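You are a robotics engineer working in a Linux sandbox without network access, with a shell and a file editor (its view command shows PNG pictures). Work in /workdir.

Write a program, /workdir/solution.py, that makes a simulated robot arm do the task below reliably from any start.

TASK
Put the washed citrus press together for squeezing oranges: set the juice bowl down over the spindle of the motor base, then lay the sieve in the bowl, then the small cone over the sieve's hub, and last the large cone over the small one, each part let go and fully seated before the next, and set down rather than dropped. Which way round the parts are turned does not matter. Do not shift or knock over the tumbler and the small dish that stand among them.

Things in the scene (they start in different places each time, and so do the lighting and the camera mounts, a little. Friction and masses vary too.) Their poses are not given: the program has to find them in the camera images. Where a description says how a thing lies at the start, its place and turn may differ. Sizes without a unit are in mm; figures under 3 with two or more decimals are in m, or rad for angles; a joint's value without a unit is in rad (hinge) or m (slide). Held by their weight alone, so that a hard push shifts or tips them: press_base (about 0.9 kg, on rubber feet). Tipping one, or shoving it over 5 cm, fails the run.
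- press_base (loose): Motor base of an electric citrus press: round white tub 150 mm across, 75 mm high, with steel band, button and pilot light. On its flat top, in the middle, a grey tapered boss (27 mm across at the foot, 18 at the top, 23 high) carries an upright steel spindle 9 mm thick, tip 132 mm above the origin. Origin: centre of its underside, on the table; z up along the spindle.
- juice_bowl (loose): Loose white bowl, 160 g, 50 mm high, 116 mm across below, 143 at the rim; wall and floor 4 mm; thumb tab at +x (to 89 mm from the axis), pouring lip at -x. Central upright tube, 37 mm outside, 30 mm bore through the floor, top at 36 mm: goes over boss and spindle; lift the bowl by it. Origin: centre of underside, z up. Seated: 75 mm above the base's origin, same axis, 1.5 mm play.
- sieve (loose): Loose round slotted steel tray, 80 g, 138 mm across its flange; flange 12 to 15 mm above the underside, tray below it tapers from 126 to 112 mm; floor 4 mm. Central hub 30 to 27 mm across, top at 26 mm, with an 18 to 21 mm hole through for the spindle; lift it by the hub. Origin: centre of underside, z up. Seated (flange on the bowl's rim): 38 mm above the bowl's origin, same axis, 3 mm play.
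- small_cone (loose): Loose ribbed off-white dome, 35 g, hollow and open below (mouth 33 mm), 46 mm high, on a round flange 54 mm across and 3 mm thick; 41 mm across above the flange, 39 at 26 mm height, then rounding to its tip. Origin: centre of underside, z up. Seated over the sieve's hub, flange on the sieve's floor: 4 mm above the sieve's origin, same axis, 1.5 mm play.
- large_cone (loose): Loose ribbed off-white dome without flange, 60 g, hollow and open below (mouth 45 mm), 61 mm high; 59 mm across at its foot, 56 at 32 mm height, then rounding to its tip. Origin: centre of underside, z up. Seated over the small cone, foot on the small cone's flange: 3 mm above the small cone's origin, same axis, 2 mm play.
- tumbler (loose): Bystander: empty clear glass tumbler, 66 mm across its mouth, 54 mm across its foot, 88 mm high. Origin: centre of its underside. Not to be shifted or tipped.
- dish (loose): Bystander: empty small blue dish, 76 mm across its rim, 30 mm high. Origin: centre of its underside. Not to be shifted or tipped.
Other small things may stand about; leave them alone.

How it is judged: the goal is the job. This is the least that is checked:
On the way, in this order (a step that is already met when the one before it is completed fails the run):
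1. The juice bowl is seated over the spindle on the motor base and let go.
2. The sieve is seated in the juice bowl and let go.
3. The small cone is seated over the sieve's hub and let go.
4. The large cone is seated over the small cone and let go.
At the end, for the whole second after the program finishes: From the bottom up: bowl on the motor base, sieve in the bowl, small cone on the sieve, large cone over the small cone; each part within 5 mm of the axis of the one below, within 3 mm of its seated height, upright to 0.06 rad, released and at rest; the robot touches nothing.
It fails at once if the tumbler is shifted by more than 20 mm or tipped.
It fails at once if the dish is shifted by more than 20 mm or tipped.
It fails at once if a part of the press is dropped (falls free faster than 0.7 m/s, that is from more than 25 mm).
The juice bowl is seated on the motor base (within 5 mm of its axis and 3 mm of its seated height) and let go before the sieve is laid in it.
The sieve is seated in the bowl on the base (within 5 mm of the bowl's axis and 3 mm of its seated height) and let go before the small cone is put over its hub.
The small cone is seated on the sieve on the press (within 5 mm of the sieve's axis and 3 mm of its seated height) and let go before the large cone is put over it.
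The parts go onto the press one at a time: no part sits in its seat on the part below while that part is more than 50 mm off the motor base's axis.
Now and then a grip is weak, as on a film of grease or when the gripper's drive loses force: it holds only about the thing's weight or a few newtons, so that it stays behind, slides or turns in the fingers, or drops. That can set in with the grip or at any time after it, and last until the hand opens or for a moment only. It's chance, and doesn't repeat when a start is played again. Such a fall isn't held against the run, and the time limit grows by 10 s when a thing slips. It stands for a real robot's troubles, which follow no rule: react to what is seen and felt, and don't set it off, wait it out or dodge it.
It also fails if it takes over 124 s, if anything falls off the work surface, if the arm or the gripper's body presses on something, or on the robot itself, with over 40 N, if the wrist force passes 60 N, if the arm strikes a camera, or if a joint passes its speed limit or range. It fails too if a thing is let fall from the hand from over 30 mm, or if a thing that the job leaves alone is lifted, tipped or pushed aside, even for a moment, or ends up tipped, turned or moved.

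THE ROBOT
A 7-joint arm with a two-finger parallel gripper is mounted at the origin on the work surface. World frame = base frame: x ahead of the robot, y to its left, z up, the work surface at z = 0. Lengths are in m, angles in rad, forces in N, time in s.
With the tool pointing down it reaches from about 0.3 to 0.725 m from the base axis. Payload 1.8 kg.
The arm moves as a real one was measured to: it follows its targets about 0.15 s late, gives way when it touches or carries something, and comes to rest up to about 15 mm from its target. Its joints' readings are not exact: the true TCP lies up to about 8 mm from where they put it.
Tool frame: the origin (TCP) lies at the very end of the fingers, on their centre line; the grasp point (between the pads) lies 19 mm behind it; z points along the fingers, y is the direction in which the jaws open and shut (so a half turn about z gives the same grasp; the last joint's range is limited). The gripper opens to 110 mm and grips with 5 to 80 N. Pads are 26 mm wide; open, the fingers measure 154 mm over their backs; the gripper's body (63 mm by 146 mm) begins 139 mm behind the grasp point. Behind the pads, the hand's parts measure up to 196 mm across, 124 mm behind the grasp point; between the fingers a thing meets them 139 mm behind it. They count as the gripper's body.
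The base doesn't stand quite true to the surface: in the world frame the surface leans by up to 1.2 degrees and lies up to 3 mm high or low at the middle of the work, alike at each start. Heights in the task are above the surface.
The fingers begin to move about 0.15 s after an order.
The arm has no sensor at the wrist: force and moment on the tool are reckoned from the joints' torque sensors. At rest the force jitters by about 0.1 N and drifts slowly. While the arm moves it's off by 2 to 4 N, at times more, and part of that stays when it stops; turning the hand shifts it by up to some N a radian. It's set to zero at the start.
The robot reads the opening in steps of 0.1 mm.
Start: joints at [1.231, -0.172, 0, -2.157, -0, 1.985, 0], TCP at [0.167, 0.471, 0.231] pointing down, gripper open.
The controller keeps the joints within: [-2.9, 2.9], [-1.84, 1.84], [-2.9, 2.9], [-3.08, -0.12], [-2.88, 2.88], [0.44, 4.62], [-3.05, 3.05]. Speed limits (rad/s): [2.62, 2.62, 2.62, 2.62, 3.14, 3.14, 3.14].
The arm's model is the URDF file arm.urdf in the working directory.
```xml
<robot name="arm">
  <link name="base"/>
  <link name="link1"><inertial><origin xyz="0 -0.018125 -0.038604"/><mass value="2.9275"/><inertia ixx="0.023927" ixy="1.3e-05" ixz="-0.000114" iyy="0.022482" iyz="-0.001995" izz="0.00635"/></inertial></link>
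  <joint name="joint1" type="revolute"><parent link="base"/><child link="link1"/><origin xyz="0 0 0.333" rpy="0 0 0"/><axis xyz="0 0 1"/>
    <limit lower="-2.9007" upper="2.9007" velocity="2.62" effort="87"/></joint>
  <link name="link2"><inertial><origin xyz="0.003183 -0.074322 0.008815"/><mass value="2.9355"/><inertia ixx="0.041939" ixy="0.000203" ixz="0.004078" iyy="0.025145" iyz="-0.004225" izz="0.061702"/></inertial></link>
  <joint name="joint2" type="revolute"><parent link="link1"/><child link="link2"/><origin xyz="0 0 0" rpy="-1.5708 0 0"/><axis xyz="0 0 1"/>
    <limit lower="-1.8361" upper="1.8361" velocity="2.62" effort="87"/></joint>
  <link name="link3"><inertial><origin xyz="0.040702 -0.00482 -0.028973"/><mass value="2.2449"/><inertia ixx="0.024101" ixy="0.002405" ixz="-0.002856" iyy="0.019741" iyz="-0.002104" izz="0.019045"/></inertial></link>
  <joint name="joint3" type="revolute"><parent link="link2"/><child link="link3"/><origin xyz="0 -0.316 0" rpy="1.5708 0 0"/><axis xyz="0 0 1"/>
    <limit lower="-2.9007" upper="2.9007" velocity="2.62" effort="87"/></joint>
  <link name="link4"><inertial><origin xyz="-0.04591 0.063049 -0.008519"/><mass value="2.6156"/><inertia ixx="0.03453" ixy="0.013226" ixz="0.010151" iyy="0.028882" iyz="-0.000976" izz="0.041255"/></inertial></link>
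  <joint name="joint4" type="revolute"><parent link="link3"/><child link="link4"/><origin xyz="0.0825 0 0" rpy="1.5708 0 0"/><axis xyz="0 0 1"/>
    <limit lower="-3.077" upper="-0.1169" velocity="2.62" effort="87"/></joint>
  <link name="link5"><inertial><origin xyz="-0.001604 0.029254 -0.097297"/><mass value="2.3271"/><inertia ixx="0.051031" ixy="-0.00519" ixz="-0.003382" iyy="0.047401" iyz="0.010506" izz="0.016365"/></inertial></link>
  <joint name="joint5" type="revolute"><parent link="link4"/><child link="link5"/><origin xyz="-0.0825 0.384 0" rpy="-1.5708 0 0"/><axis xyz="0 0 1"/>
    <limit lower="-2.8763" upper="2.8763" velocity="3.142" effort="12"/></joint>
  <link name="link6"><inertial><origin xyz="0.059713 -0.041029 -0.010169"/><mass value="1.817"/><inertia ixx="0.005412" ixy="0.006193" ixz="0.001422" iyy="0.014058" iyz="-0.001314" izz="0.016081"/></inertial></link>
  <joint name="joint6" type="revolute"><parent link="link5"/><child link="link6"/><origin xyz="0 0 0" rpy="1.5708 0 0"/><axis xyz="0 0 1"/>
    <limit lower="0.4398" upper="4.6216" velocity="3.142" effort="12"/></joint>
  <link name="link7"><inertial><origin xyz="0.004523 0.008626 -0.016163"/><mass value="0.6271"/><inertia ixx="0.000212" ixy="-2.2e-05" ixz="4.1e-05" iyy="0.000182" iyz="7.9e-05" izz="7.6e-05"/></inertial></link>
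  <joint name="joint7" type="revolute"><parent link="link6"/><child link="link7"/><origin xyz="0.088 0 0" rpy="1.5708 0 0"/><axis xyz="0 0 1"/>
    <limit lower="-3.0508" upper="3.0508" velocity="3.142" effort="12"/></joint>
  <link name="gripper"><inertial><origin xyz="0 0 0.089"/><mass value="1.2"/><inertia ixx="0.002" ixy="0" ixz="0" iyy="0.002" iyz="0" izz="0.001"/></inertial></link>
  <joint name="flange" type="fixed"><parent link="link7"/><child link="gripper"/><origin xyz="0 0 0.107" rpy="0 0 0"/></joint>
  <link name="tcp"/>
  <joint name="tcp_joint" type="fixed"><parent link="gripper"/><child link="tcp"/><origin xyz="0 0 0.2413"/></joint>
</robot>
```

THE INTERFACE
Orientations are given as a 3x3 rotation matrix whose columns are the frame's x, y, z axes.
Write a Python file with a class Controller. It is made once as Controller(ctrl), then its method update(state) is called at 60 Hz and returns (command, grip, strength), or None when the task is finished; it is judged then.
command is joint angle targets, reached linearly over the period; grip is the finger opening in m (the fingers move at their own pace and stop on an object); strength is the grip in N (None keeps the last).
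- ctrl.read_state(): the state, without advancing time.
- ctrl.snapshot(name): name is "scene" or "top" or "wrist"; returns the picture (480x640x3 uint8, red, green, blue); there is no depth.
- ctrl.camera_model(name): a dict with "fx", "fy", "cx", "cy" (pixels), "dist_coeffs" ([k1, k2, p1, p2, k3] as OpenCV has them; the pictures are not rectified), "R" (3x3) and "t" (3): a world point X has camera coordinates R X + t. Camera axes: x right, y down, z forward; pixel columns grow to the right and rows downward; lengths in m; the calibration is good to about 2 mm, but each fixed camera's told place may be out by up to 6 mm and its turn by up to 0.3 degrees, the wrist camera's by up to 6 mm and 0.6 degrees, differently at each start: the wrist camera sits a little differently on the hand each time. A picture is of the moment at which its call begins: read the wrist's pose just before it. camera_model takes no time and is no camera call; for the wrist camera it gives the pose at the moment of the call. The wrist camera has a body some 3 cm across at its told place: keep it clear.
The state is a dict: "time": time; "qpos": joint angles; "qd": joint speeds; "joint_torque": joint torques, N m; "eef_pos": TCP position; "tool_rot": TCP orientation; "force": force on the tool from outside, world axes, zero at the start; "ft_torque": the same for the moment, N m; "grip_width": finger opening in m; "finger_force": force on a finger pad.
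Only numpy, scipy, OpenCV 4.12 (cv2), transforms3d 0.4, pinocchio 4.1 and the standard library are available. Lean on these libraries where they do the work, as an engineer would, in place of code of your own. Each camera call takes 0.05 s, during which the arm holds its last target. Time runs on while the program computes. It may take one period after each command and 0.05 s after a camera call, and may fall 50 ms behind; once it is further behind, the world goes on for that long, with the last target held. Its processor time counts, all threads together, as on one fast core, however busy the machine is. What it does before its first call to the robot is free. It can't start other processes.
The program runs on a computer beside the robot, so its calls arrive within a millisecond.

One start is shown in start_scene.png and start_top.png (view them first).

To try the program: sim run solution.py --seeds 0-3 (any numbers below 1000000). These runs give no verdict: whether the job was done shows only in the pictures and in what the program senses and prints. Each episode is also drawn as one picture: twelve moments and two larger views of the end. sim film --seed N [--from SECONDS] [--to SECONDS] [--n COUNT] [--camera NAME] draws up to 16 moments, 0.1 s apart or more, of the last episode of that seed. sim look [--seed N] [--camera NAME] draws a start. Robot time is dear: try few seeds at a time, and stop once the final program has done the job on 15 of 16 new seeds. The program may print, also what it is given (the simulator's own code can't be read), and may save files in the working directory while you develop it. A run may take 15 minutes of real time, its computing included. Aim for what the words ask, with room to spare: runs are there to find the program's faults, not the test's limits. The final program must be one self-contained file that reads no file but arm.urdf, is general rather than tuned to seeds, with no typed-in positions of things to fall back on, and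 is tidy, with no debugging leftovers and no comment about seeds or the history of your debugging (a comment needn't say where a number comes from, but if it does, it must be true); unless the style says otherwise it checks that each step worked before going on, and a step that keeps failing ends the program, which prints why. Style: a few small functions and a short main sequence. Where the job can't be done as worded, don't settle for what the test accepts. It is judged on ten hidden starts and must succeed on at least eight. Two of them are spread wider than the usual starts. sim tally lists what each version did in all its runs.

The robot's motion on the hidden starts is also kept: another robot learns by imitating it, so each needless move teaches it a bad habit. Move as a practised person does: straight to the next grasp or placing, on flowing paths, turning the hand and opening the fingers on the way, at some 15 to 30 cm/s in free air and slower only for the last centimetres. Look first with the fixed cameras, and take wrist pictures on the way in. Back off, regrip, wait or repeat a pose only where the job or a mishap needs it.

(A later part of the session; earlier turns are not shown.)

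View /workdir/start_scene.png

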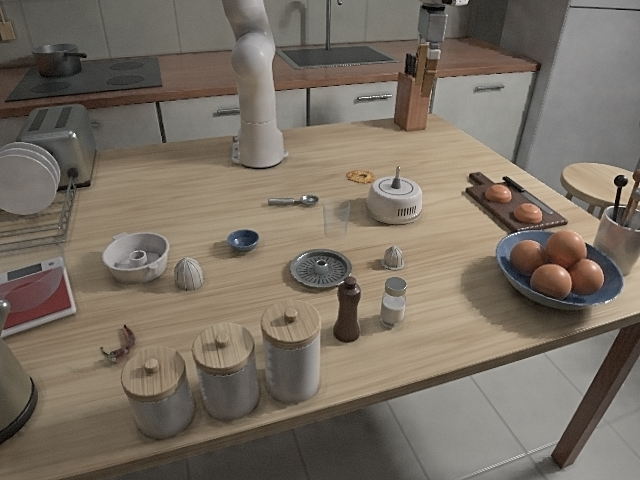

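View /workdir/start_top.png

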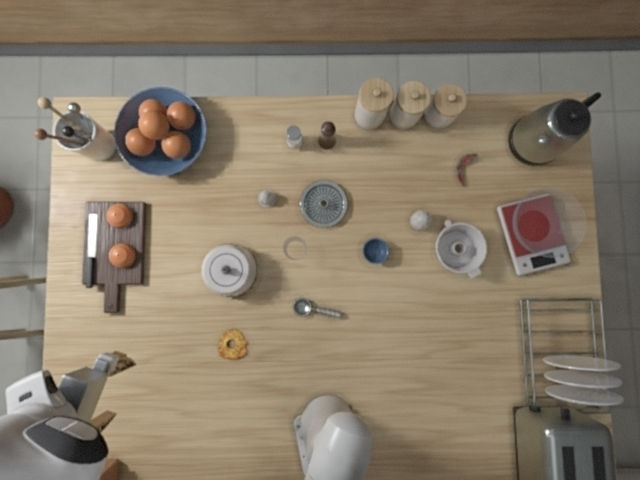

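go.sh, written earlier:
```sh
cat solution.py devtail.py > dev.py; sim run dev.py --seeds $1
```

```bash
cd /workdir && cat -n solution.py | sed -n 1,430p
```

```bash
cd /workdir && cat -n solution.py | sed -n 430,900p
```

```bash
cd /workdir && cat go.sh devtail.py rep.py st.py t12.py; ls runs | tail -50; sim tally | tail -30
```

```text
     1	"""Assembles the citrus press: bowl, sieve, small cone and large cone go onto the motor base.
     2	
     3	The fixed cameras find the parts. On the way in, the wrist camera measures the part, how it
     4	sits in the hand, and its seat. Each part is lowered until it is felt to rest, let go and checked.
     5	"""
     6	from collections import deque, namedtuple
     7	from itertools import permutations
     8	
     9	import cv2
    10	import numpy as np
    11	import pinocchio as pin
    12	from scipy.spatial.transform import Rotation
    13	
    14	cv2.setNumThreads(1)
    15	
    16	MM = 1e-3
    17	TICK = 1 / 60
    18	UP = np.array([0.0, 0.0, 1.0])
    19	
    20	# ---------------------------------------------------------------- the parts
    21	
    22	# Profiles and visible circular edges of the round things, as (radius, height) in mm.
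    23	PROFILE = {
    24	    "base": [(74, 0), (75, 16), (71.5, 50), (67, 69), (62, 75)],
    25	    "bowl": [(58, 0), (71.1, 50)],
    26	    "sieve": [(56, 0), (68.6, 12), (68.6, 15)],
    27	    "small cone": [(27, 0), (26.7, 3), (19.9, 26), (16.7, 33), (12, 39), (2, 46)],
    28	    "large cone": [(29.2, 0), (28.4, 32), (25.8, 42), (18, 50), (3, 61)],
    29	}
    30	RINGS = {
    31	    "base": [(42.5, 75), (45.7, 75)],
    32	    "bowl": [(66.6, 50), (18.3, 36), (14.9, 36)],
    33	    "sieve": [(58.2, 15), (9.3, 26)],
    34	    "small cone": [],
    35	    "large cone": [],
    36	}
    37	
    38	# width: where it is gripped; tips: fingertip height above its origin; top: its height;
    39	# seat: its seated height above the base's origin; entry: height of the press before it goes on.
    40	Part = namedtuple("Part", "name width tips top seat entry")
    41	PARTS = [
    42	    Part("bowl", 0.037, 0.012, 0.050, 0.075, 0.132),
    43	    Part("sieve", 0.029, 0.011, 0.026, 0.113, 0.132),
    44	    Part("small cone", 0.041, 0.013, 0.046, 0.117, 0.139),
    45	    Part("large cone", 0.058, 0.014, 0.061, 0.120, 0.163),
    46	]
    47	SIEVE = PARTS[1]
    48	PRESS_RADIUS = 0.075
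    49	
    50	CRUISE = 0.26          # m/s in free air
    51	TRAVEL_HEIGHT = 0.165  # clears the spindle and the things that stand about
    52	LOW_CLUTTER = 0.09     # a part is lifted this far before it moves sideways
    53	JAW_ROOM = 0.022       # opening beyond a part's width
    54	GRIP_FORCE = 25.0
    55	ATTEMPTS = 4
    56	
    57	# How widely the wrist picture is searched: reach in pixels, and heights to try in mm.
    58	FAR = 42, (-14, -7, 0, 7, 14)
    59	NEAR = 7.5, (-7, -3.5, 0, 3.5, 7)
    60	SLID = 10.5, (-16, -12, -8, -4, 0, 4)
    61	
    62	
    63	class Mishap(Exception):
    64	    """A step did not work."""
    65	
    66	
    67	# ---------------------------------------------------------------- pictures
    68	
    69	ANGLES = np.linspace(0, 2 * np.pi, 72, endpoint=False)
    70	CIRCLE = np.c_[np.cos(ANGLES), np.sin(ANGLES)]
    71	
    72	
    73	class View:
    74	    """A picture with its camera. Channels: warmth (log red/blue, which ignores shadows) and log brightness."""
    75	
    76	    def __init__(self, model, rgb):
    77	        self.focal = np.array([model["fx"], model["fy"]])
    78	        self.centre = np.array([model["cx"], model["cy"]])
    79	        self.k1 = model["dist_coeffs"][0]
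    80	        self.R, self.t = model["R"], model["t"]
    81	        log = cv2.log(cv2.GaussianBlur(rgb.astype(np.float32), (0, 0), 0.7) + 8)
    82	        self.image = cv2.transform(log, np.array([[3, 0, -3], [0, 1, 0]], np.float32))
    83	
    84	    def rebase(self, R, p):
    85	        """Use the frame with pose (R, p) in the present frame from now on."""
    86	        self.R, self.t = self.R @ R, self.t + self.R @ p
    87	
    88	    @property
    89	    def eye(self):
    90	        return -self.R.T @ self.t
    91	
    92	    def project(self, points):
    93	        cam = points @ self.R.T + self.t
    94	        u = cam[..., :2] / cam[..., 2:]
    95	        return u * (1 + self.k1 * (u * u).sum(-1, keepdims=True)) * self.focal + self.centre
    96	
    97	    def unproject(self, px, z):
    98	        u = (px - self.centre) / self.focal
    99	        u = u / (1 + self.k1 * (u * u).sum(-1, keepdims=True))
   100	        ray = np.concatenate([u, np.ones_like(u[..., :1])], -1) @ self.R
   101	        return self.eye + ray * ((z - self.eye[2]) / ray[..., 2:])
   102	
   103	    def hide(self, points):
   104	        """Blank out the convex hull of the points."""
   105	        hull = cv2.convexHull(self.project(points).astype(np.int32))
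   106	        cv2.fillConvexPoly(self.image, hull, (np.nan, np.nan))
   107	        cv2.polylines(self.image, [hull], True, (np.nan, np.nan), 7)
   108	
   109	
   110	def sample(image, px):
   111	    """Image values at an (m, n, 2) array of pixels; NaN where hidden or outside the picture."""
   112	    return cv2.remap(image, px.astype(np.float32), None, cv2.INTER_LINEAR, borderValue=(np.nan, np.nan))
   113	
   114	
   115	def circles(radii_heights):
   116	    return np.concatenate([np.c_[CIRCLE * r, np.full(len(CIRCLE), z)] for r, z in radii_heights]) * MM
   117	
   118	
   119	def normals(tangents):
   120	    return tangents[:, ::-1] * [1, -1] / np.linalg.norm(tangents, axis=1, keepdims=True)
   121	
   122	
   123	def shifts(reach, step):
   124	    r = np.arange(-reach, reach + 0.1, step)
   125	    return np.stack(np.meshgrid(r, r), -1).reshape(-1, 1, 2)
   126	
   127	
   128	def silhouette(view, name, pos):
   129	    """Points on a thing's outline, relative to its origin; CIRCLE holds their normals in the picture."""
   130	    points = circles(PROFILE[name])
   131	    return points[(view.project(points + pos) @ CIRCLE.T).argmax(0)]
   132	
   133	
   134	def edges_of(view, name, pos):
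   135	    """A thing's visible edge points, relative to its origin, and their normals in the picture."""
   136	    points, across = [silhouette(view, name, pos)], [CIRCLE]
   137	    for ring in RINGS[name]:
   138	        points.append(circles([ring]))
   139	        px = view.project(points[-1] + pos)
   140	        across.append(normals(np.roll(px, 1, 0) - np.roll(px, -1, 0)))
   141	    return np.concatenate(points), np.concatenate(across)
   142	
   143	
   144	def contrast(view, px, across):
   145	    step = sample(view.image, px + 0.8 * across) - sample(view.image, px - 0.8 * across)
   146	    return np.fmax(np.sqrt(step[..., 0] ** 2 + step[..., 1] ** 2), 0)
   147	
   148	
   149	def best_shift(view, px, across, reach):
   150	    """The score and the shift in the picture that puts most of the points on edges."""
   151	    tried, px, across = (a.astype(np.float32) for a in (shifts(reach, 1.5), px, across))
   152	    score = np.tanh(contrast(view, px + tried, across) / 0.3).sum(1)
   153	    return score.max(), tried[score.argmax(), 0]
   154	
   155	
   156	def nearest_edges(view, px, across, reach):
   157	    """For each point, the distance along its normal to a near, strong edge, and a weight."""
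   158	    r = np.arange(-reach, reach + 0.01, 0.25)
   159	    c = contrast(view, px[:, None] + r[:, None] * across[:, None], across[:, None])
   160	    c = c * np.pad((c[:, 1:-1] >= c[:, :-2]) & (c[:, 1:-1] >= c[:, 2:]), ((0, 0), (1, 1)))
   161	    best = (c * np.exp(-((r / reach) ** 2))).argmax(1)
   162	    return r[best], np.tanh(c[np.arange(len(best)), best] / 0.3)
   163	
   164	
   165	def snap_to_edges(view, points_at, across, start, spread):
   166	    """Robust Gauss-Newton fit of points_at(x) to the edges. Returns x and each point's support, 0 to 1."""
   167	    x = start
   168	    for reach in (4, 3, 2, 2):
   169	        px = view.project(points_at(x))
   170	        offset, weight = nearest_edges(view, px, across, reach)
   171	        jac = np.stack([((view.project(points_at(x + d)) - px) * across).sum(1) / 1e-4
   172	                        for d in np.eye(len(x)) * 1e-4], 1)
   173	        step = np.zeros(len(x))
   174	        for _ in range(4):
   175	            w = weight / (1 + ((offset - jac @ step) / (0.3 * reach)) ** 2)
   176	            step = np.linalg.solve(jac.T * w @ jac + np.diag(spread ** -2.0),
   177	                                   jac.T @ (w * offset) + (start - x) / spread ** 2)
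   178	        x = x + step
   179	    return x, weight * (np.abs(offset - jac @ step) < 1.2)
   180	
   181	
   182	def search(view, name, guess, reach, depths, stride=1):
   183	    """The position within reach (pixels) and depths (mm) of the guess that best fits the edges."""
   184	    tries = []
   185	    for dz in depths:
   186	        pos = guess + UP * dz * MM
   187	        points, across = edges_of(view, name, pos)
   188	        score, shift = best_shift(view, view.project(points[::stride] + pos), across[::stride], reach)
   189	        tries.append((score, view.unproject(view.project(pos) + shift, pos[2])))
   190	    return max(tries, key=lambda t: t[0])[1]
   191	
   192	
   193	def measure(view, name, guess, reach, depths=(-6, -3, 0, 3, 6), min_support=0.3):
   194	    """Position of an upright thing near the guess, or None if it is not there. With one depth its height is kept."""
   195	    if reach > 12:
   196	        guess = search(view, name, guess, reach, depths, stride=1 + len(RINGS[name]))
   197	        reach, depths = NEAR
   198	    pos = search(view, name, guess, reach, depths)
   199	    points, across = edges_of(view, name, pos)
   200	    spread = np.array([0.01, 0.01, 0.01 if len(depths) > 1 else 0.0002])
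   201	    pos, support = snap_to_edges(view, lambda x: points + x, across, pos, spread)
   202	    seen = np.isfinite(sample(view.image, view.project(points + pos)[None])[0, :, 0])
   203	    return pos if seen.mean() > 0.3 and support[seen].mean() > min_support else None
   204	
   205	
   206	def calibrate_wrist(view, opening):
   207	    """Correction (R, p) to the wrist camera's told mount, from the fingers' inner edges; view in the tool frame."""
   208	    edge = np.r_[np.c_[np.linspace(-10, 10, 16), np.zeros(16)], np.c_[np.full(32, -13), np.linspace(-100, -3, 32)]] * MM
   209	    points = np.concatenate([np.insert(edge, 1, side * opening / 2, axis=1) for side in (-1, 1)])
   210	    along = np.where(points[:, 2:] == 0, [MM, 0, 0], [0, 0, MM])
   211	    px, eye = view.project(points), view.eye
   212	    across = normals(view.project(points + along) - px)
   213	    near_tips = points[:, 2] > -0.05
   214	    _, shift = best_shift(view, px[near_tips], across[near_tips], 21)
   215	    start = np.r_[view.unproject(view.project(np.zeros(3)) + shift, 0), 0, 0, 0]
   216	    x, support = snap_to_edges(view, lambda x: Rotation.from_rotvec(x[3:]).apply(points - eye) + eye + x[:3],
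   217	                               across, start, np.repeat([0.004, 0.006], 3))
   218	    if support.mean() < 0.25:
   219	        raise Mishap("the wrist camera does not see the fingers")
   220	    R = Rotation.from_rotvec(x[3:]).as_matrix()
   221	    return R, eye + x[:3] - R @ eye
   222	
   223	
   224	def finger_points(side, opening, margin=0.0):
   225	    """Points that span one finger, in the tool frame, grown outward by margin."""
   226	    return np.array([(x, side * (opening / 2 + y), -z)
   227	                     for z, thick in ((0, 0.002), (0.03, 0.014), (0.06, 0.023), (0.09, 0.03), (0.12, 0.04))
   228	                     for y in (0, (thick + margin) / 2, thick + margin)
   229	                     for x in (-0.013 - margin, 0, 0.013 + margin)])
   230	
   231	
   232	# ---------------------------------------------------------------- the fixed cameras
   233	
   234	def on_table(view, image):
   235	    """The image's median over the work area."""
   236	    area = np.stack(np.meshgrid(np.linspace(0.3, 0.65, 20), np.linspace(-0.35, 0.35, 30), 0), -1)[:, :, 0]
   237	    return np.nanmedian(sample(image, view.project(area)))
   238	
   239	
   240	def greyness(view):
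   241	    """0 on the wooden table, about 1 on white and steel, more on blue and below 0 on red."""
   242	    warmth = view.image[..., 0]
   243	    wood = on_table(view, warmth)
   244	    for tolerance in (0.35, 0.2):
   245	        bare = cv2.erode((np.abs(1 - warmth / wood) < tolerance).astype(np.float32), np.ones((5, 5))) + 1e-3
   246	        wood = cv2.blur(np.where(bare > 0.5, warmth, wood) * bare, (61, 61)) / cv2.blur(bare, (61, 61))
   247	    return 1 - warmth / wood
   248	
   249	
   250	def round_blobs(top, grey, radius):
   251	    """The places within the arm's reach that look most like a grey disc of this radius from above."""
   252	    r = radius * top.focal[0] / top.eye[2]
   253	    half = int(r + 6)
   254	    d = np.hypot(*np.mgrid[-half:half + 1, -half:half + 1])
   255	    disc, ring = d < r, (d > r + 2) & (d < r + 6)
   256	    response = cv2.filter2D(grey.clip(0, 0.8) * (grey < 1.5), -1, disc / disc.sum() - ring / ring.sum())
   257	    rows, cols = np.nonzero((response == cv2.dilate(response, np.ones((half, half)))) & (response > 0.1))
   258	    places = top.unproject(np.c_[cols, rows][np.argsort(-response[rows, cols])], 0.03) * [1, 1, 0]
   259	    return [p for p in places if 0.25 < np.linalg.norm(p) < 0.79 and p[0] > 0.1][:10]
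   260	
   261	
   262	def outline_match(view, grey, name, pos, reach):
   263	    """How well a thing's outline parts grey from wood, at the best place near pos."""
   264	    tried = shifts(reach, 0.75)
   265	    px = view.project(silhouette(view, name, pos) + pos) + tried
   266	    inside, outside = (sample(grey, px + d * CIRCLE).clip(0, 1) for d in (-1.5, 1.5))
   267	    score = np.nan_to_num(inside - outside).mean(1)
   268	    return score.max(), view.unproject(view.project(pos) + tried[score.argmax(), 0], 0)
   269	
   270	
   271	class Survey:
   272	    """The table as the two fixed cameras see it."""
   273	
   274	    def __init__(self, ctrl):
   275	        self.top, self.scene = (View(ctrl.camera_model(n), ctrl.snapshot(n)) for n in ("top", "scene"))
   276	        self.top_grey, self.scene_grey = greyness(self.top), greyness(self.scene)
   277	        # Clutter is whatever is not bare table; the clear tumbler shows only as a faint grey ring.
   278	        brightness = self.top.image[..., 1]
   279	        dark = brightness < on_table(self.top, brightness) - 0.55
   280	        self.clutter = ((self.top_grey > 0.12) | (self.top_grey < -0.35) | dark).astype(np.uint8)
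   281	
   282	    def shade(self, pos, *rings):
   283	        """Median greyness on these circles about pos, from above."""
   284	        return np.median(sample(self.top_grey, self.top.project(circles(rings) + pos)[None]))
   285	
   286	    def rate(self, name, place, base):
   287	        """How much the blob at this place looks like the named thing, and the thing's position if it is."""
   288	        score, pos = outline_match(self.top, self.top_grey, name, place, 4.5)
   289	        score += outline_match(self.scene, self.scene_grey, name, pos, 7.5)[0]
   290	        if "cone" in name:  # off-white: less grey than the base, unlike steel things of that size
   291	            score -= 2.5 * max(self.shade(pos, (8, 30), (15, 30)) / self.shade(base, (30, 75)) - 0.87, 0)
   292	        if name == "bowl":  # the table shows through its bore
   293	            score += 0.4 * np.clip(self.shade(pos, (35, 20)) - self.shade(pos, (3, 18)), 0, 1)
   294	        return score, pos
   295	
   296	    def find(self, names, known):
   297	        """Positions of the named things, all of about one size, away from the things already known."""
   298	        radius = max(r for r, _ in PROFILE[names[0]]) * MM
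   299	        places = [p for p in round_blobs(self.top, self.top_grey, radius)
   300	                  if all(apart(p, k) > 0.04 for k in known.values())]
   301	        table = [{name: self.rate(name, place, known.get("base")) for name in names} for place in places]
   302	        choices = [[row[name] for row, name in zip(rows, names)] for rows in permutations(table, len(names))]
   303	        best = max(choices, key=lambda c: sum(score for score, _ in c), default=[(0, None)])
   304	        if min(score for score, _ in best) < 0.3:
   305	            raise Mishap("the fixed cameras do not find the " + " and ".join(names))
   306	        return {name: pos for name, (_, pos) in zip(names, best)}
   307	
   308	    def forget(self, name, pos):
   309	        """Take a thing off the clutter map."""
   310	        hull = cv2.convexHull(self.top.project(circles(PROFILE[name]) + pos).astype(np.int32))
   311	        cv2.fillConvexPoly(self.clutter, hull, 0)
   312	        cv2.polylines(self.clutter, [hull], True, 0, 7)
   313	
   314	    def crowding(self, tcp, yaws, opening):
   315	        """For each yaw, the share of the room around the open fingers that other things show in."""
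   316	        solid = cv2.morphologyEx(self.clutter, cv2.MORPH_CLOSE, cv2.getStructuringElement(cv2.MORPH_ELLIPSE, (21, 21)))
   317	        room = np.concatenate([finger_points(side, opening, m) for side in (-1, 1) for m in (0.005, 0.015, 0.025)])
   318	        px = self.top.project(np.stack([room @ pointing_down(yaw).T + tcp for yaw in yaws]))
   319	        return np.nan_to_num(sample(solid.astype(np.float32), px)).mean(1)
   320	
   321	
   322	# ---------------------------------------------------------------- the arm
   323	
   324	def pointing_down(yaw):
   325	    c, s = np.cos(yaw), np.sin(yaw)
   326	    return np.array([[c, s, 0], [s, -c, 0], [0, 0, -1]])
   327	
   328	
   329	class Stroke:
   330	    """A smooth move by delta = (x, y, z, yaw). Strokes that overlap in time add up to a flowing path."""
   331	
   332	    def __init__(self, delta, speed, ramp=0.45):
   333	        self.delta, self.ramp, self.start = np.asarray(delta, float), ramp, 0.0
   334	        self.span = max(np.linalg.norm(self.delta[:3]) / speed, abs(self.delta[3]) / 1.4, 0.6 * ramp)
   335	        self.duration = self.span + ramp
   336	
   337	    def share(self, t):
   338	        """Share of the stroke that is done t seconds after its start."""
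   339	        def ramped(s):
   340	            u = np.clip(s / self.ramp, 0, 1)
   341	            return self.ramp * (u ** 3 - u ** 4 / 2) + np.maximum(s - self.ramp, 0)
   342	        return (ramped(t) - ramped(t - self.span)) / self.span
   343	
   344	    def time_after(self, distance):
   345	        t = np.linspace(0, self.duration, 60)
   346	        return np.interp(distance, self.share(t) * np.linalg.norm(self.delta[:3]), t)
   347	
   348	
   349	class Arm:
   350	    """Follows the sum of its strokes, making up for the servo's lag, sag and friction."""
   351	
   352	    # The servo's spring, damper (at the flange and in the joints), friction and delay, identified from logged motion.
   353	    SPRING = np.repeat([750.0, 15.0], 3), np.array([40.0, 30, 50, 25, 35, 25, 10])
   354	    DAMPER = np.repeat([37.0, 2.0], 3), np.array([4.0, 6, 5, 5, 3, 2, 1])
   355	    FRICTION = np.array([0.85, 1.3, 0.58, 0.95, 0.6, 0.87, 0.48])
   356	    DELAY = 0.08
   357	    KP, KI = 0.3, 2.0
   358	    CREEP, BAND = 5.0, 0.015  # friction is also made up for toward a standing error, fading in over BAND rad/s
   359	
   360	    def __init__(self, model, state):
   361	        self.model, self.data = model, model.createData()
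   362	        self.tcp, self.flange = model.getFrameId("tcp"), model.getFrameId("gripper")
   363	        R = state["tool_rot"]
   364	        self.origin = np.r_[state["eef_pos"], np.arctan2(R[1, 0], R[0, 0])]
   365	        self.strokes, self.clock, self.dt = [], 0.0, TICK
   366	        self.q = self.solve(state["qpos"], self.origin)
   367	        self.qd, self.bias = np.zeros(7), np.zeros(7)
   368	        self.history = deque([(0.0, self.q)], maxlen=12)
   369	        self.behind = np.zeros(3)  # from the TCP to where it should be by now
   370	        self.yielding = False      # in contact: do not fight what pushes the hand
   371	
   372	    @property
   373	    def goal(self):
   374	        return self.origin + sum(s.delta for s in self.strokes)
   375	
   376	    @property
   377	    def time_left(self):
   378	        return max((s.start + s.duration - self.clock for s in self.strokes), default=0.0)
   379	
   380	    def pose(self, t):
   381	        return self.origin + sum(s.delta * s.share(t - s.start) for s in self.strokes)
   382	
   383	    def add(self, stroke, delay=0.0):
   384	        stroke.start = self.clock + delay
   385	        self.strokes.append(stroke)
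   386	
   387	    def aim(self, tcp):
   388	        """Bend the present path to end at tcp."""
   389	        self.add(Stroke(np.r_[tcp - self.goal[:3], 0], 0.1, ramp=0.2))
   390	
   391	    def brake(self, ramp):
   392	        """Drop the planned strokes and come smoothly to rest."""
   393	        here = self.pose(self.clock)
   394	        velocity = (here - self.pose(self.clock - TICK)) / TICK
   395	        run_out = Stroke(velocity * ramp, np.inf, ramp)
   396	        run_out.span, run_out.duration = ramp, 2 * ramp
   397	        self.origin, self.strokes = here - run_out.delta / 2, []
   398	        self.add(run_out, -ramp)
   399	
   400	    def jacobian(self, q, frame):
   401	        return pin.computeFrameJacobian(self.model, self.data, q, frame, pin.LOCAL_WORLD_ALIGNED)
   402	
   403	    def solve(self, q, pose):
   404	        """Inverse kinematics from q, with the elbow kept upright."""
   405	        q, moving = q.copy(), [0, 1, 3, 4, 5, 6]
   406	        for _ in range(3):
   407	            jac = self.jacobian(q, self.tcp)[:, moving]
   408	            at = pin.updateFramePlacement(self.model, self.data, self.tcp)
   409	            error = np.r_[pose[:3] - at.translation, pin.log3(pointing_down(pose[3]) @ at.rotation.T)]
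   410	            q[moving] += np.linalg.solve(jac.T @ jac + 1e-5 * np.eye(6), jac.T @ error)
   411	        return np.clip(q, self.model.lowerPositionLimit + 0.05, self.model.upperPositionLimit - 0.05)
   412	
   413	    def command(self, state, dt, lead):
   414	        """Joint targets for the next period, dt after the last ones; lead runs ahead for a pause to come."""
   415	        self.clock += dt
   416	        times, past = zip(*self.history)
   417	        due = [np.interp(self.clock - TICK - self.DELAY, times, joint) for joint in np.transpose(past)]
   418	        error = due - state["qpos"]
   419	        q = self.solve(self.q, self.pose(self.clock))
   420	        qd = (q - self.q) / dt
   421	        qdd = (qd - self.qd) / max(dt, self.dt)
   422	        self.q, self.qd, self.dt = q, qd, dt
   423	        self.history.append((self.clock, q))
   424	        self.origin = self.origin + sum(s.delta for s in self.strokes if s.start + s.duration <= self.clock)
   425	        self.strokes = [s for s in self.strokes if s.start + s.duration > self.clock]
   426	
   427	        self.behind = self.jacobian(q, self.tcp)[:3] @ error
   428	        jac = self.jacobian(q, self.flange)
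   429	        spring, damper = (jac.T * at_flange @ jac + np.diag(in_joints)
   430	                          for at_flange, in_joints in (self.SPRING, self.DAMPER))
```

```text
   430	                          for at_flange, in_joints in (self.SPRING, self.DAMPER))
   431	        if self.yielding:
   432	            error = np.zeros(7)
   433	        self.bias += self.KI * spring @ error * min(dt, 2 * TICK)
   434	        torque = (damper @ qd + pin.crba(self.model, self.data, q) @ qdd + self.bias
   435	                  + self.FRICTION * np.tanh((qd + self.CREEP * error) / self.BAND))
   436	        return q + lead * qd + self.KP * error + np.linalg.solve(spring, torque)
   437	
   438	
   439	def wrapped(angle):
   440	    return (angle + np.pi) % (2 * np.pi) - np.pi
   441	
   442	
   443	def apart(a, b):
   444	    """Horizontal distance."""
   445	    return np.hypot(a[0] - b[0], a[1] - b[1])
   446	
   447	
   448	def bearing(p):
   449	    return np.arctan2(p[1], p[0])
   450	
   451	
   452	def plan_travel(arm, target, yaw, height, leave_at, arrive_at):
   453	    """Up to height, across and down to target in one sweep, moving sideways only above leave_at and arrive_at."""
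   454	    start = arm.goal
   455	    line = np.r_[target[:2] - start[:2], 0, yaw - start[3]]
   456	    if np.linalg.norm(line[:2]) < 0.015 and abs(line[3]) < 0.05:
   457	        arm.add(Stroke(np.r_[target, yaw] - start, 0.15, 0.3))
   458	        return
   459	    arm.add(Stroke([0, 0, max(height - start[2], 0), 0], CRUISE))
   460	    wait = next((t for t in np.arange(0, arm.time_left, TICK) if arm.pose(arm.clock + t)[2] >= leave_at), arm.time_left)
   461	    across = Stroke(line, CRUISE)
   462	    arm.add(across, wait)
   463	    nearest = start[:2] + line[:2] * np.clip(-start[:2] @ line[:2] / (line[:2] @ line[:2] + 1e-9), 0, 1)
   464	    if np.linalg.norm(nearest) < 0.3:
   465	        swerve = np.r_[nearest * (0.3 / np.linalg.norm(nearest) - 1), 0, 0]
   466	        arm.add(Stroke(swerve, np.inf, across.duration / 3.2), wait)
   467	        arm.add(Stroke(-swerve, np.inf, across.duration / 3.2), wait + across.duration / 2)
   468	    top = arm.goal[2]
   469	    down = Stroke([0, 0, target[2] - top, 0], 0.16)
   470	    early = min(down.time_after(top - arrive_at) + 0.1, down.duration - 0.1, across.duration)
   471	    arm.add(down, wait + across.duration - early)
   472	
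   473	
   474	# ---------------------------------------------------------------- the job
   475	
   476	class Controller:
   477	    """The steps are generators that yield once per control period."""
   478	
   479	    def __init__(self, ctrl):
   480	        model = pin.buildModelFromUrdf("arm.urdf")
   481	        self.ctrl, self.state = ctrl, ctrl.read_state()
   482	        self.arm = Arm(model, self.state)
   483	        self.home = self.arm.goal
   484	        self.opening = self.state["grip_width"]
   485	        self.last_time = -np.inf
   486	        self.survey = self.mount = None
   487	        self.surveyed = {}    # each thing's position by the fixed cameras
   488	        self.where = {}       # its latest known position
   489	        self.spot = {}        # where each part last stood on the table
   490	        self.base_seen = False
   491	        self.held = None      # the part in the hand
   492	        self.in_hand = None   # its origin in the tool frame
   493	        self.gripped_width = None
   494	        self.steps = self.assemble()
   495	
   496	    def update(self, state):
   497	        self.state = state
   498	        try:
   499	            lead = next(self.steps) or 0.0
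   500	        except StopIteration:
   501	            return None
   502	        except Mishap as why:
   503	            print(f"Giving up: {why}.")
   504	            return None
   505	        state = self.ctrl.read_state()
   506	        dt = np.clip(state["time"] - self.last_time, TICK, 5 * TICK)
   507	        self.last_time = state["time"]
   508	        return self.arm.command(state, dt, lead), self.opening, GRIP_FORCE
   509	
   510	    def assemble(self):
   511	        self.look_around()
   512	        for part in PARTS:
   513	            for _ in range(ATTEMPTS):
   514	                try:
   515	                    yield from self.approach(part)
   516	                    yield from self.grip(part)
   517	                    yield from self.carry(part)
   518	                    yield from self.set_down(part)
   519	                    yield from self.let_go(part)
   520	                except Mishap as why:
   521	                    print(f"At {self.state['time']:.1f} s {why}.")
   522	                    yield from self.recover(part)
   523	                if self.is_seated(part):
   524	                    break
   525	            else:
   526	                raise Mishap(f"the {part.name} is not seated after {ATTEMPTS} attempts")
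   527	            if "cone" not in part.name:  # the wide parts give the best measure of the press
   528	                self.where["base"] = self.where[part.name] - UP * part.seat
   529	        self.rise_clear(PARTS[-1])
   530	        yield from self.move_until()
   531	        print("The press is assembled.")
   532	
   533	    # ---- sensing
   534	
   535	    @property
   536	    def tcp(self):
   537	        return self.state["eef_pos"]
   538	
   539	    @property
   540	    def base(self):
   541	        return self.where["base"]
   542	
   543	    def distance_to_go(self):
   544	        return apart(self.arm.goal, self.tcp)
   545	
   546	    def gripping(self, part):
   547	        return self.state["grip_width"] > 0.6 * part.width
   548	
   549	    def grip_is_firm(self):
   550	        return self.state["finger_force"] > 0.85 * GRIP_FORCE
   551	
   552	    def grip_gives(self):
   553	        """A sound grip keeps both its force and its width."""
   554	        return not self.grip_is_firm() or abs(self.state["grip_width"] - self.gripped_width) > 0.0005
   555	
   556	    def is_seated(self, part):
   557	        pos, seat = self.where[part.name], self.base + UP * part.seat
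   558	        return apart(pos, seat) < 0.007 and abs(pos[2] - seat[2]) < 0.01
   559	
   560	    def wait_until(self, done, timeout):
   561	        """Carry on until done() or the timeout, and notice if the held part is lost meanwhile."""
   562	        end = self.state["time"] + timeout
   563	        while not done() and self.state["time"] < end:
   564	            yield
   565	            if self.held and not self.gripping(self.held):
   566	                raise Mishap(f"the {self.held.name} slipped out of the fingers")
   567	
   568	    def move_until(self, done=lambda: False):
   569	        """Carry on until done() or the end of the planned motion."""
   570	        yield from self.wait_until(lambda: done() or self.arm.time_left <= 0, np.inf)
   571	
   572	    def pause(self, seconds):
   573	        yield from self.wait_until(lambda: False, seconds)
   574	
   575	    def look_around(self):
   576	        self.survey = Survey(self.ctrl)
   577	        self.surveyed = self.survey.find(["base", "bowl", "sieve"], {})
   578	        self.surveyed |= self.survey.find(["small cone", "large cone"], self.surveyed)
   579	        self.where, self.spot = dict(self.surveyed), dict(self.surveyed)
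   580	        self.mount = calibrate_wrist(self.wrist_view(), self.state["grip_width"])
   581	
   582	    def wrist_view(self):
   583	        """A wrist picture, in the tool frame."""
   584	        self.state = self.ctrl.read_state()
   585	        view = View(self.ctrl.camera_model("wrist"), self.ctrl.snapshot("wrist"))
   586	        view.rebase(self.state["tool_rot"], self.tcp)
   587	        return view
   588	
   589	    def look(self):
   590	        """A wrist picture taken on the move, in the world frame, with the fingers blanked out."""
   591	        yield 1.5 * TICK
   592	        view = self.wrist_view()
   593	        view.rebase(*self.mount)
   594	        for side in (-1, 1):
   595	            view.hide(finger_points(side, self.state["grip_width"]))
   596	        R = self.state["tool_rot"]
   597	        view.rebase(R.T, -R.T @ self.tcp)
   598	        return view
   599	
   600	    def held_at(self):
   601	        return self.tcp + self.state["tool_rot"] @ self.in_hand
   602	
   603	    def check_hold(self, view):
   604	        """Measure how the part sits in the hand."""
   605	        may_have_slid = self.grip_gives() or "cone" not in self.held.name  # a sliding cone is felt to narrow
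   606	        pos = measure(view, self.held.name, self.held_at(), *(SLID if may_have_slid else (6, (-2, 0, 2, 4))))
   607	        if pos is not None:
   608	            self.in_hand = self.state["tool_rot"].T @ (pos - self.tcp)
   609	        elif self.grip_gives():
   610	            raise Mishap(f"the {self.held.name} has turned in the fingers")
   611	
   612	    def see_press(self, view, name, height):
   613	        """Update the base's position from the named thing on the press, if enough of it shows past the held part."""
   614	        view.hide(circles(PROFILE[self.held.name]) + self.held_at())
   615	        window = FAR if not self.base_seen else NEAR if name == "base" else (7.5, (0,))
   616	        pos = measure(view, name, self.base + UP * height, *window)
   617	        if pos is not None:
   618	            self.where["base"], self.base_seen = pos - UP * height, True
   619	
   620	    # ---- steps
   621	
   622	    def choose_yaw(self, part):
   623	        """The least turn that leaves the fingers room and, for the bowl, lets the camera see the base ahead."""
   624	        now, pos = self.arm.goal[3], self.where[part.name]
   625	        self.survey.forget(part.name, self.surveyed[part.name])
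   626	        yaws = now + np.radians(np.arange(-180, 180, 10))
   627	        twist = np.maximum(abs(yaws - bearing(pos)), abs(yaws - bearing(self.base)))
   628	        cost = 0.04 * abs(yaws - now) + 10 * np.maximum(twist - 2.5, 0)
   629	        if not self.base_seen:
   630	            cost += np.maximum(abs(wrapped(yaws - bearing(self.base - pos))) - 0.9, 0)
   631	        if "cone" in part.name:
   632	            cost += self.survey.crowding(self.surveyed[part.name] + UP * part.tips, yaws, part.width + JAW_ROOM)
   633	        return yaws[cost.argmin()]
   634	
   635	    def approach(self, part):
   636	        """Bring the open hand to just above the part, measuring the part on the way in."""
   637	        arm, pos = self.arm, self.where[part.name]
   638	        hover = UP * (part.top + 0.02)
   639	        if apart(pos, self.tcp) < 0.02 and self.tcp[2] < (pos + hover)[2] + 0.03:
   640	            arm.aim(np.r_[pos[:2], arm.goal[2]])
   641	            return
   642	        leave_at = max(LOW_CLUTTER, pos[2] + part.top)
   643	        if apart(self.tcp, self.base) < PRESS_RADIUS:
   644	            leave_at = self.base[2] + part.entry
   645	        height = max(TRAVEL_HEIGHT, leave_at + 0.03, (pos + hover)[2])
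   646	        plan_travel(arm, pos + hover, self.choose_yaw(part), height, leave_at, 0.13)
   647	        self.opening = part.width + JAW_ROOM
   648	        looks = (lambda: self.distance_to_go() < 0.02, FAR), (lambda: self.tcp[2] < arm.goal[2] + 0.04, NEAR)
   649	        for due, window in looks:
   650	            yield from self.move_until(due)
   651	            pos = measure((yield from self.look()), part.name, pos, *window)
   652	            if pos is None:
   653	                raise Mishap(f"the {part.name} is not where it was seen")
   654	            arm.aim(pos + hover)
   655	        if not self.base_seen:  # the fixed cameras are out by much the same for everything
   656	            offset = (pos - self.surveyed[part.name]) * [1, 1, 0]
   657	            self.where = {name: p + offset for name, p in self.surveyed.items()}
   658	        self.where[part.name] = pos
   659	
   660	    def grip(self, part):
   661	        """Go down around the part and close the fingers on it."""
   662	        arm, pos = self.arm, self.where[part.name]
   663	        if apart(pos, self.base) > PRESS_RADIUS:
   664	            self.spot[part.name] = pos
   665	        yield from self.wait_until(lambda: self.distance_to_go() < 0.004, 1.5)
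   666	        arm.add(Stroke([0, 0, pos[2] + part.tips - arm.goal[2], 0], 0.12, 0.4))
   667	        free = self.state["force"][2]
   668	        yield from self.move_until(lambda: arm.time_left < 0.06 or self.state["force"][2] > free + 10)
   669	        if arm.time_left >= 0.06:
   670	            self.halt()
   671	            yield from self.move_until()
   672	            raise Mishap(f"the fingers bump into something on the way to the {part.name}")
   673	        self.opening, arm.yielding = 0.0, True
   674	        yield from self.wait_until(self.grip_is_firm, 0.6)
   675	        yield from self.pause(0.04)
   676	        arm.yielding = False
   677	        if not -0.01 < self.state["grip_width"] - part.width < 0.003:
   678	            raise Mishap(f"the fingers missed the {part.name}")
   679	        self.held, self.gripped_width = part, self.state["grip_width"]
   680	        self.in_hand = self.state["tool_rot"].T @ (pos - self.tcp) * [1, 0, 1]  # the jaws centre it
   681	
   682	    def check_lift(self, part, start):
   683	        """While the part is still above its spot, see and feel that it comes along."""
   684	        yield from self.move_until(lambda: self.tcp[2] > start + 0.012 or self.grip_gives())
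   685	        if not self.grip_gives():
   686	            self.check_hold((yield from self.look()))
   687	        if self.in_hand[2] < part.tips + 0.007:
   688	            yield from self.move_until(lambda: self.tcp[2] > min(start + 0.05, 0.11) or self.grip_gives())
   689	            if not self.grip_gives():
   690	                return
   691	        raise Mishap(f"the {part.name} slides in the fingers")
   692	
   693	    def carry(self, part):
   694	        """Bring the held part to just above the press, lined up with it."""
   695	        arm, start, yaw = self.arm, self.tcp[2], self.arm.goal[3]
   696	
   697	        def above_press():
   698	            return self.base + UP * (part.entry + 0.014) - pointing_down(yaw) @ self.in_hand
   699	
   700	        def within(distance):
   701	            return self.move_until(lambda: self.distance_to_go() < distance and self.tcp[2] > 0.11)
   702	
   703	        height = max(TRAVEL_HEIGHT + part.tips, above_press()[2] + 0.012)
   704	        beside_press = "cone" in part.name and apart(self.tcp, self.base) < 2 * PRESS_RADIUS
   705	        leave_at = start + (part.seat if beside_press else LOW_CLUTTER)
   706	        plan_travel(arm, above_press(), yaw, height, leave_at, above_press()[2])
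   707	        yield from self.check_lift(part, start)
   708	        for distance in (0.13, 0.09) if part.name == "bowl" else (0.1,):
   709	            yield from within(distance)
   710	            view = yield from self.look()
   711	            self.check_hold(view)
   712	            if part.name == "bowl":
   713	                self.see_press(view, "base", 0.0)
   714	            arm.aim(above_press())
   715	        if not self.base_seen:
   716	            raise Mishap("the wrist camera does not see the base")
   717	        if "cone" in part.name:
   718	            yield from within(0.008)
   719	            self.see_press((yield from self.look()), SIEVE.name, SIEVE.seat)
   720	            arm.aim(above_press())
   721	        yield from self.move_until(lambda: arm.time_left < 0.3)
   722	        yield from self.wait_until(lambda: self.distance_to_go() < 0.003, 1.0)
   723	
   724	    def halt(self):
   725	        """Stop on contact and take the pressure off."""
   726	        self.arm.yielding = True
   727	        self.arm.brake(0.08)
   728	        self.arm.aim(np.r_[self.arm.goal[:2], self.tcp[2]])
   729	
   730	    def feel_down(self, rest, beyond):
   731	        """Go down, slowly at the end, until a stop is felt; it is expected with the fingertips at height rest."""
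   732	        arm = self.arm
   733	        brisk = Stroke([0, 0, min(rest + 0.008 - arm.goal[2], 0), 0], 0.09, 0.3)
   734	        arm.add(brisk)
   735	        arm.add(Stroke([0, 0, rest - beyond - arm.goal[2], 0], 0.025, 0.3), brisk.span if brisk.delta[2] else 0)
   736	        lately = deque([self.state["force"][2]], maxlen=20)
   737	
   738	        def stopped():
   739	            push = self.state["force"][2] - np.median(lately)
   740	            lately.append(self.state["force"][2])
   741	            arm.yielding = self.tcp[2] < rest + 0.007
   742	            return push > (3.5 if arm.yielding else 8) or arm.behind[2] < -0.005
   743	        yield from self.move_until(stopped)
   744	        self.halt()
   745	
   746	    def lower(self, rest, beyond):
   747	        """Lower the held part until it rests. An early stop may be a jolt, so it is felt for a second time."""
   748	        for _ in range(2):
   749	            yield from self.feel_down(rest, beyond)
   750	            if self.tcp[2] < rest + 0.008:
   751	                return
   752	            yield from self.pause(0.5)
   753	
   754	    def set_down(self, part):
   755	        seat = self.base[2] + part.seat
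   756	        yield from self.lower(seat + self.in_hand[2], 0.012)
   757	        if self.held_at()[2] > seat + 0.01:
   758	            self.check_hold((yield from self.look()))
   759	        if self.held_at()[2] > seat + 0.01:
   760	            raise Mishap(f"the {part.name} catches above its seat")
   761	
   762	    def open_hand(self, part):
   763	        self.held, self.opening = None, part.width + JAW_ROOM
   764	        yield from self.wait_until(lambda: self.state["grip_width"] > part.width + 0.006, 1.0)
   765	        self.arm.yielding = False
   766	
   767	    def rise_clear(self, part):
   768	        height = self.base[2] + max(part.entry, part.seat + part.top) + 0.035
   769	        if height > self.arm.goal[2] + 0.005:
   770	            self.arm.add(Stroke([0, 0, height - self.arm.goal[2], 0], 0.2))
   771	
   772	    def let_go(self, part):
   773	        """Open the hand, rise, and check on the way up that the part sits in its seat."""
   774	        start = self.tcp[2]
   775	        yield from self.open_hand(part)
   776	        self.rise_clear(part)
   777	        yield from self.move_until(lambda: self.tcp[2] > start + 0.012)
   778	        pos = measure((yield from self.look()), part.name, self.base + UP * part.seat, 10.5)
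   779	        if pos is not None:
   780	            self.where[part.name] = pos
   781	        if not self.is_seated(part):
   782	            raise Mishap(f"the {part.name} is not seen in its seat")
   783	
   784	    # ---- after a mishap
   785	
   786	    def recover(self, part):
   787	        """Empty the hand safely and find the part again."""
   788	        self.arm.yielding = False
   789	        yield
   790	        self.arm.brake(0.3)
   791	        try:
   792	            yield from self.pause(0.45)
   793	            if self.held:
   794	                yield from self.put_back(part)
   795	        except Mishap:  # the part has left the fingers
   796	            self.arm.brake(0.3)
   797	        yield from self.open_hand(part)
   798	        yield from self.find_again(part)
   799	
   800	    def put_back(self, part):
   801	        """Stand the held part where it was taken from."""
   802	        arm, spot = self.arm, self.spot[part.name] + UP * part.tips
   803	        if apart(arm.goal, spot) > 0.015:
   804	            height = max(TRAVEL_HEIGHT, self.base[2] + part.entry + 0.03) + max(self.in_hand[2], part.tips)
   805	            plan_travel(arm, spot + UP * 0.04, arm.goal[3], height, height - 0.01, 0.13)
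   806	            yield from self.move_until(lambda: arm.time_left < 0.2)
   807	        yield from self.lower(spot[2], 0.002)
   808	
   809	    def find_again(self, part):
   810	        """Look under the hand; failing that, move out of the way and use the fixed cameras."""
   811	        on_press = apart(self.tcp, self.base) < PRESS_RADIUS
   812	        level = self.base[2] + part.seat if on_press else self.spot[part.name][2]
   813	        yield from self.move_until()
   814	        fell = self.tcp[2] > level + part.top + 0.04
   815	        if fell:
   816	            yield from self.pause(0.4)
   817	        view = yield from self.look()
   818	        pos = measure(view, part.name, np.r_[self.tcp[:2], level], 90 if fell else 30, (-6, 0, 6),
   819	                      min_support=0.46 if "cone" in part.name else 0.35)
   820	        if pos is not None and (not on_press or apart(pos, self.base) < 0.035):
   821	            self.surveyed[part.name] = self.surveyed[part.name] + (pos - self.spot[part.name]) * [1, 1, 0]
   822	        else:
   823	            height = max(self.home[2], self.arm.goal[2])
   824	            plan_travel(self.arm, self.home[:3], self.home[3], height, height - 0.03, height)
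   825	            yield from self.move_until()
   826	            self.survey = Survey(self.ctrl)
   827	            others = {name: p for name, p in self.where.items() if name != part.name}
   828	            pos = self.surveyed[part.name] = self.survey.find([part.name], others)[part.name]
   829	        self.where[part.name] = pos
```

```text
cat solution.py devtail.py > dev.py; sim run dev.py --seeds $1

import pickle, time as _t, os
_L={'log':[],'pics':[],'meas':[],'fixed':[]}
_m=measure; _snap=snap_to_edges; _last={}
def snap_to_edges(*a):
    r=_snap(*a); _last['r']=r; _last['px']=a[0].project(a[1](r[0])); return r
def measure(view,name,guess,*a,**k):
    t=_t.process_time(); p=_m(view,name,guess,*a,**k); x,s=_last['r']
    seen=np.isfinite(sample(view.image,_last['px'][None])[0,:,0])
    _L['meas'].append(dict(pic=len(_L['pics'])-1,name=name,guess=guess,pos=p,x=x,px=_last['px'],s=s,seen=seen,cpu=_t.process_time()-t)); return p
class _C:
    def __init__(s,c): s.c=c; s.read_state=c.read_state; s.camera_model=c.camera_model
    def snapshot(s,n):
        st=s.c.read_state(); m=s.c.camera_model(n); im=s.c.snapshot(n)
        _L['pics' if n=='wrist' else 'fixed'].append((st,m,im)); return im
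_Ctl=Controller
class Controller(_Ctl):
    def __init__(s,c): super().__init__(_C(c))
    def update(s,st):
        try: r=super().update(st)
        except Exception:
            import traceback; print(traceback.format_exc()); r=None
        if r is None:
            s.ctrl.snapshot('top'); s.ctrl.snapshot('scene'); _L['mount']=s.mount; fn='runs/r%d.pkl'%(_t.time()*1000%1e8); pickle.dump(_L,open(fn,'wb')); print(fn)
        else:
            g=s.steps; g=g.gi_yieldfrom or g
            _L['log'].append((st,r[0],s.arm.behind.copy(),s.arm.pose(s.arm.clock),g.__name__,s.opening))
        return r
import pickle,sys,glob,os,cv2; from plot import *
np.set_printoptions(precision=1,suppress=True,linewidth=170)
fn=sys.argv[1] if len(sys.argv)>1 else max(glob.glob('runs/*'),key=os.path.getmtime)
L=pickle.load(open(fn,'rb')); log=L['log']
t=np.array([l[0]['time'] for l in log]); g=lambda k:np.array([l[0][k] for l in log])
print([(round(t[i],2),log[i][4]) for i in range(len(t)) if i==0 or log[i][4]!=log[i-1][4]].__repr__().replace('np.float64',''))
ims={}
for m in L['meas']:
    st=L['pics'][m['pic']][0]; R=st['tool_rot']
    print('%2d %5.2f %-10s'%(m['pic'],st['time'],m['name']),'ok ' if m['pos'] is not None else 'NO ',m['x']*1e3,'d',(m['x']-m['guess'])*1e3,'tool',R.T@(m['x']-st['eef_pos'])*1e3,'yaw %.2f seen %.2f sup %.2f cpu %d'%(np.arctan2(R[1,0],R[0,0]),m['seen'].mean(),m['s'][m['seen']].mean() if m['seen'].any() else 0,m['cpu']*1e3))
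    im=ims.setdefault(m['pic'],L['pics'][m['pic']][2][...,::-1].copy()); cv2.putText(im,'%d %.2f'%(m['pic'],st['time']),(5,25),0,.8,(255,255,255),2)
    for p,s,v in zip(m['px'],m['s'],m['seen']):
        if v: cv2.circle(im,tuple((p*16).astype(int)),16,(0,255,0) if s>.3 else (0,0,255),-1,cv2.LINE_AA,4)
for k,im in ims.items(): cv2.imwrite('/tmp/p%d.png'%k,im)
I=[cv2.resize(i,(400,300),interpolation=cv2.INTER_AREA) for i in ims.values()]; I+=[I[0]*0]*(-len(I)%5)
cv2.imwrite('b.png',np.vstack([np.hstack(I[i:i+5]) for i in range(0,len(I),5)]))
sp=np.linalg.norm(np.gradient(g('eef_pos'),t,axis=0),axis=1)
a,b=(float(sys.argv[2]),float(sys.argv[3])) if len(sys.argv)>3 else (0,999); k=(t>=a)&(t<=b)
plot('a.png',t[k],[(n,y[k]) for n,y in [('z',g('eef_pos')[:,2]),('speed',sp),('behind',np.array([l[2] for l in log])*1e3),('F',g('force')),('w mm, ff',np.c_[g('grip_width')*1e3,g('finger_force')])]],W=1800)
import pickle,sys,numpy as np,cv2, solution as S
np.set_printoptions(precision=1,suppress=True,linewidth=200)
ims=[]
for f in sys.argv[1:]:
    L=pickle.load(open(f,'rb')); lg=L['log']; t=np.array([l[0]['time'] for l in lg]); ph=[l[4] for l in lg]; F=np.array([l[0]['force'] for l in lg]); P=np.array([l[0]['eef_pos'] for l in lg]); o=[]
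    for i in range(1,len(lg)):
        if ph[i]=='set_down'!=ph[i-1]:
            j=i
            while ph[j]=='set_down': j+=1
            m=[m for m in L['meas'] if L['pics'][m['pic']][0]['time']>t[j]][0]; h=[k for k in L['meas'] if k['name']==m['name'] and L['pics'][k['pic']][0]['time']<t[j]][-1]
            v=(P[j-10,2]-P[j-4,2])/(t[j-4]-t[j-10])
            o.append('v%2.0f Fz%4.1f Fxy%3.1f d%s tip%4.1f'%(v*1e3,(F[i:j+5,2]-F[i,2]).max(),np.linalg.norm(F[i:j-3,:2]-np.median(F[i:j,:2],0),axis=1).max(),(m['x']-m['guess'])*1e3,(P[j,2]-m['x'][2])*1e3))
    sup={}
    for m in L['meas']: sup[m['name'][:2]]=min(sup.get(m['name'][:2],1),round(float(m['s'][m['seen']].mean()),2))
    print(f[5:-4],' | '.join(o),'\n      ',sup,'fails',[(m['pic'],m['name']) for m in L['meas'] if m['pos'] is None],'cpu',int(max(m['cpu'] for m in L['meas'])*1e3))
    a,b=L['fixed'][0][2],L['fixed'][-2][2]; ims.append(np.dstack([b[...,1],b[...,1],a[...,1]])[70:380,60:600])
ims+=[ims[0]*0]*(-len(ims)%3)
cv2.imwrite('c.png',np.vstack([np.hstack(ims[i:i+3]) for i in range(0,len(ims),3)]))
import pickle,numpy as np, solution as S
from scipy.optimize import least_squares
np.set_printoptions(precision=1,suppress=True,linewidth=170)
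def view(L,i):
    st,m,im=L['pics'][i]; v=S.View(m,im); R=st['tool_rot']; p=st['eef_pos']; v.rebase(R,p); v.rebase(*L['mount'])
    for s in(-1,1): v.hide(S.finger_points(s,st['grip_width']))
    v.rebase(R.T,-R.T@p); return v
def touches(L):
    lg=L['log']; return [(lg[i][0]['time'],round(lg[i][0]['eef_pos'][2]*1e3,1),lg[i][4]) for i in range(1,len(lg)) if lg[i][4]!=lg[i-1][4] and (lg[i-1][4]=='set_down' or lg[i][4]=='carry')]
if __name__=='__main__':
  for f,a,b in (('r24507595',5.0,5.7),('r24523608',25.7,26.5)):
    L=pickle.load(open('runs/%s.pkl'%f,'rb'))
    print([('%.2f z%.0f w%.1f f%.1f'%(l[0]['time'],l[0]['eef_pos'][2]*1e3,l[0]['grip_width']*1e3,l[0]['finger_force'])) for l in L['log'][::2] if a<l[0]['time']<b])
  for f in('r24512381','r24523608'): print(touches(pickle.load(open('runs/%s.pkl'%f,'rb'))))
r24173666.pkl
r24507595.pkl
r24512381.pkl
r24523608.pkl
r24806366.pkl
r24810591.pkl
r24811668.pkl
r24856023.pkl
r25053429.pkl
r25067069.pkl
r25069570.pkl
r25080634.pkl
r25121179.pkl
r25140806.pkl
r25547161.pkl
r25566294.pkl
r26440351.pkl
r26726792.pkl
r26736726.pkl
r26737072.pkl
version 1, grab.py: 1 runs, on seeds 0; peak wrist force 0 N, highest fall 0 mm, largest shift of a thing to be left alone 0 mm
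version 2, grab.py: 39 runs, on seeds 1-39; peak wrist force 0 N, highest fall 0 mm, largest shift of a thing to be left alone 0 mm
version 3, ex1.py: 1 runs, on seeds 0; peak wrist force 3 N, highest fall 0 mm, largest shift of a thing to be left alone 0 mm
version 4, dev.py: 1 runs, on seeds 0; peak wrist force 6 N, highest fall 0 mm, largest shift of a thing to be left alone 0 mm
version 5, dev.py: 3 runs, on seeds 0-2; peak wrist force 9 N, highest fall 0 mm, largest shift of a thing to be left alone 0 mm
version 6, dev.py: 4 runs, on seeds 1,3-5; peak wrist force 16 N, highest fall 0 mm, largest shift of a thing to be left alone 0 mm
version 7, dev.py: 6 runs, on seeds 6-11; peak wrist force 9 N, highest fall 39 mm, largest shift of a thing to be left alone 0 mm
version 8, dev2.py: 1 runs, on seeds 6; peak wrist force 16 N, highest fall 0 mm, largest shift of a thing to be left alone 0 mm
version 9, dev3.py: 2 runs, on seeds 8-9; peak wrist force 60 N, highest fall 142 mm, largest shift of a thing to be left alone 33 mm
version 10, dev2.py: 1 runs, on seeds 18; peak wrist force 18 N, highest fall 112 mm, largest shift of a thing to be left alone 0 mm
version 11, solution.py as it stands: 8 runs, on seeds 1000-1007; peak wrist force 10 N, highest fall 0 mm, largest shift of a thing to be left alone 0 mm
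version 12, dev.py: 3 runs, on seeds 1002,1004-1005; peak wrist force 9 N, highest fall 0 mm, largest shift of a thing to be left alone 0 mm
```

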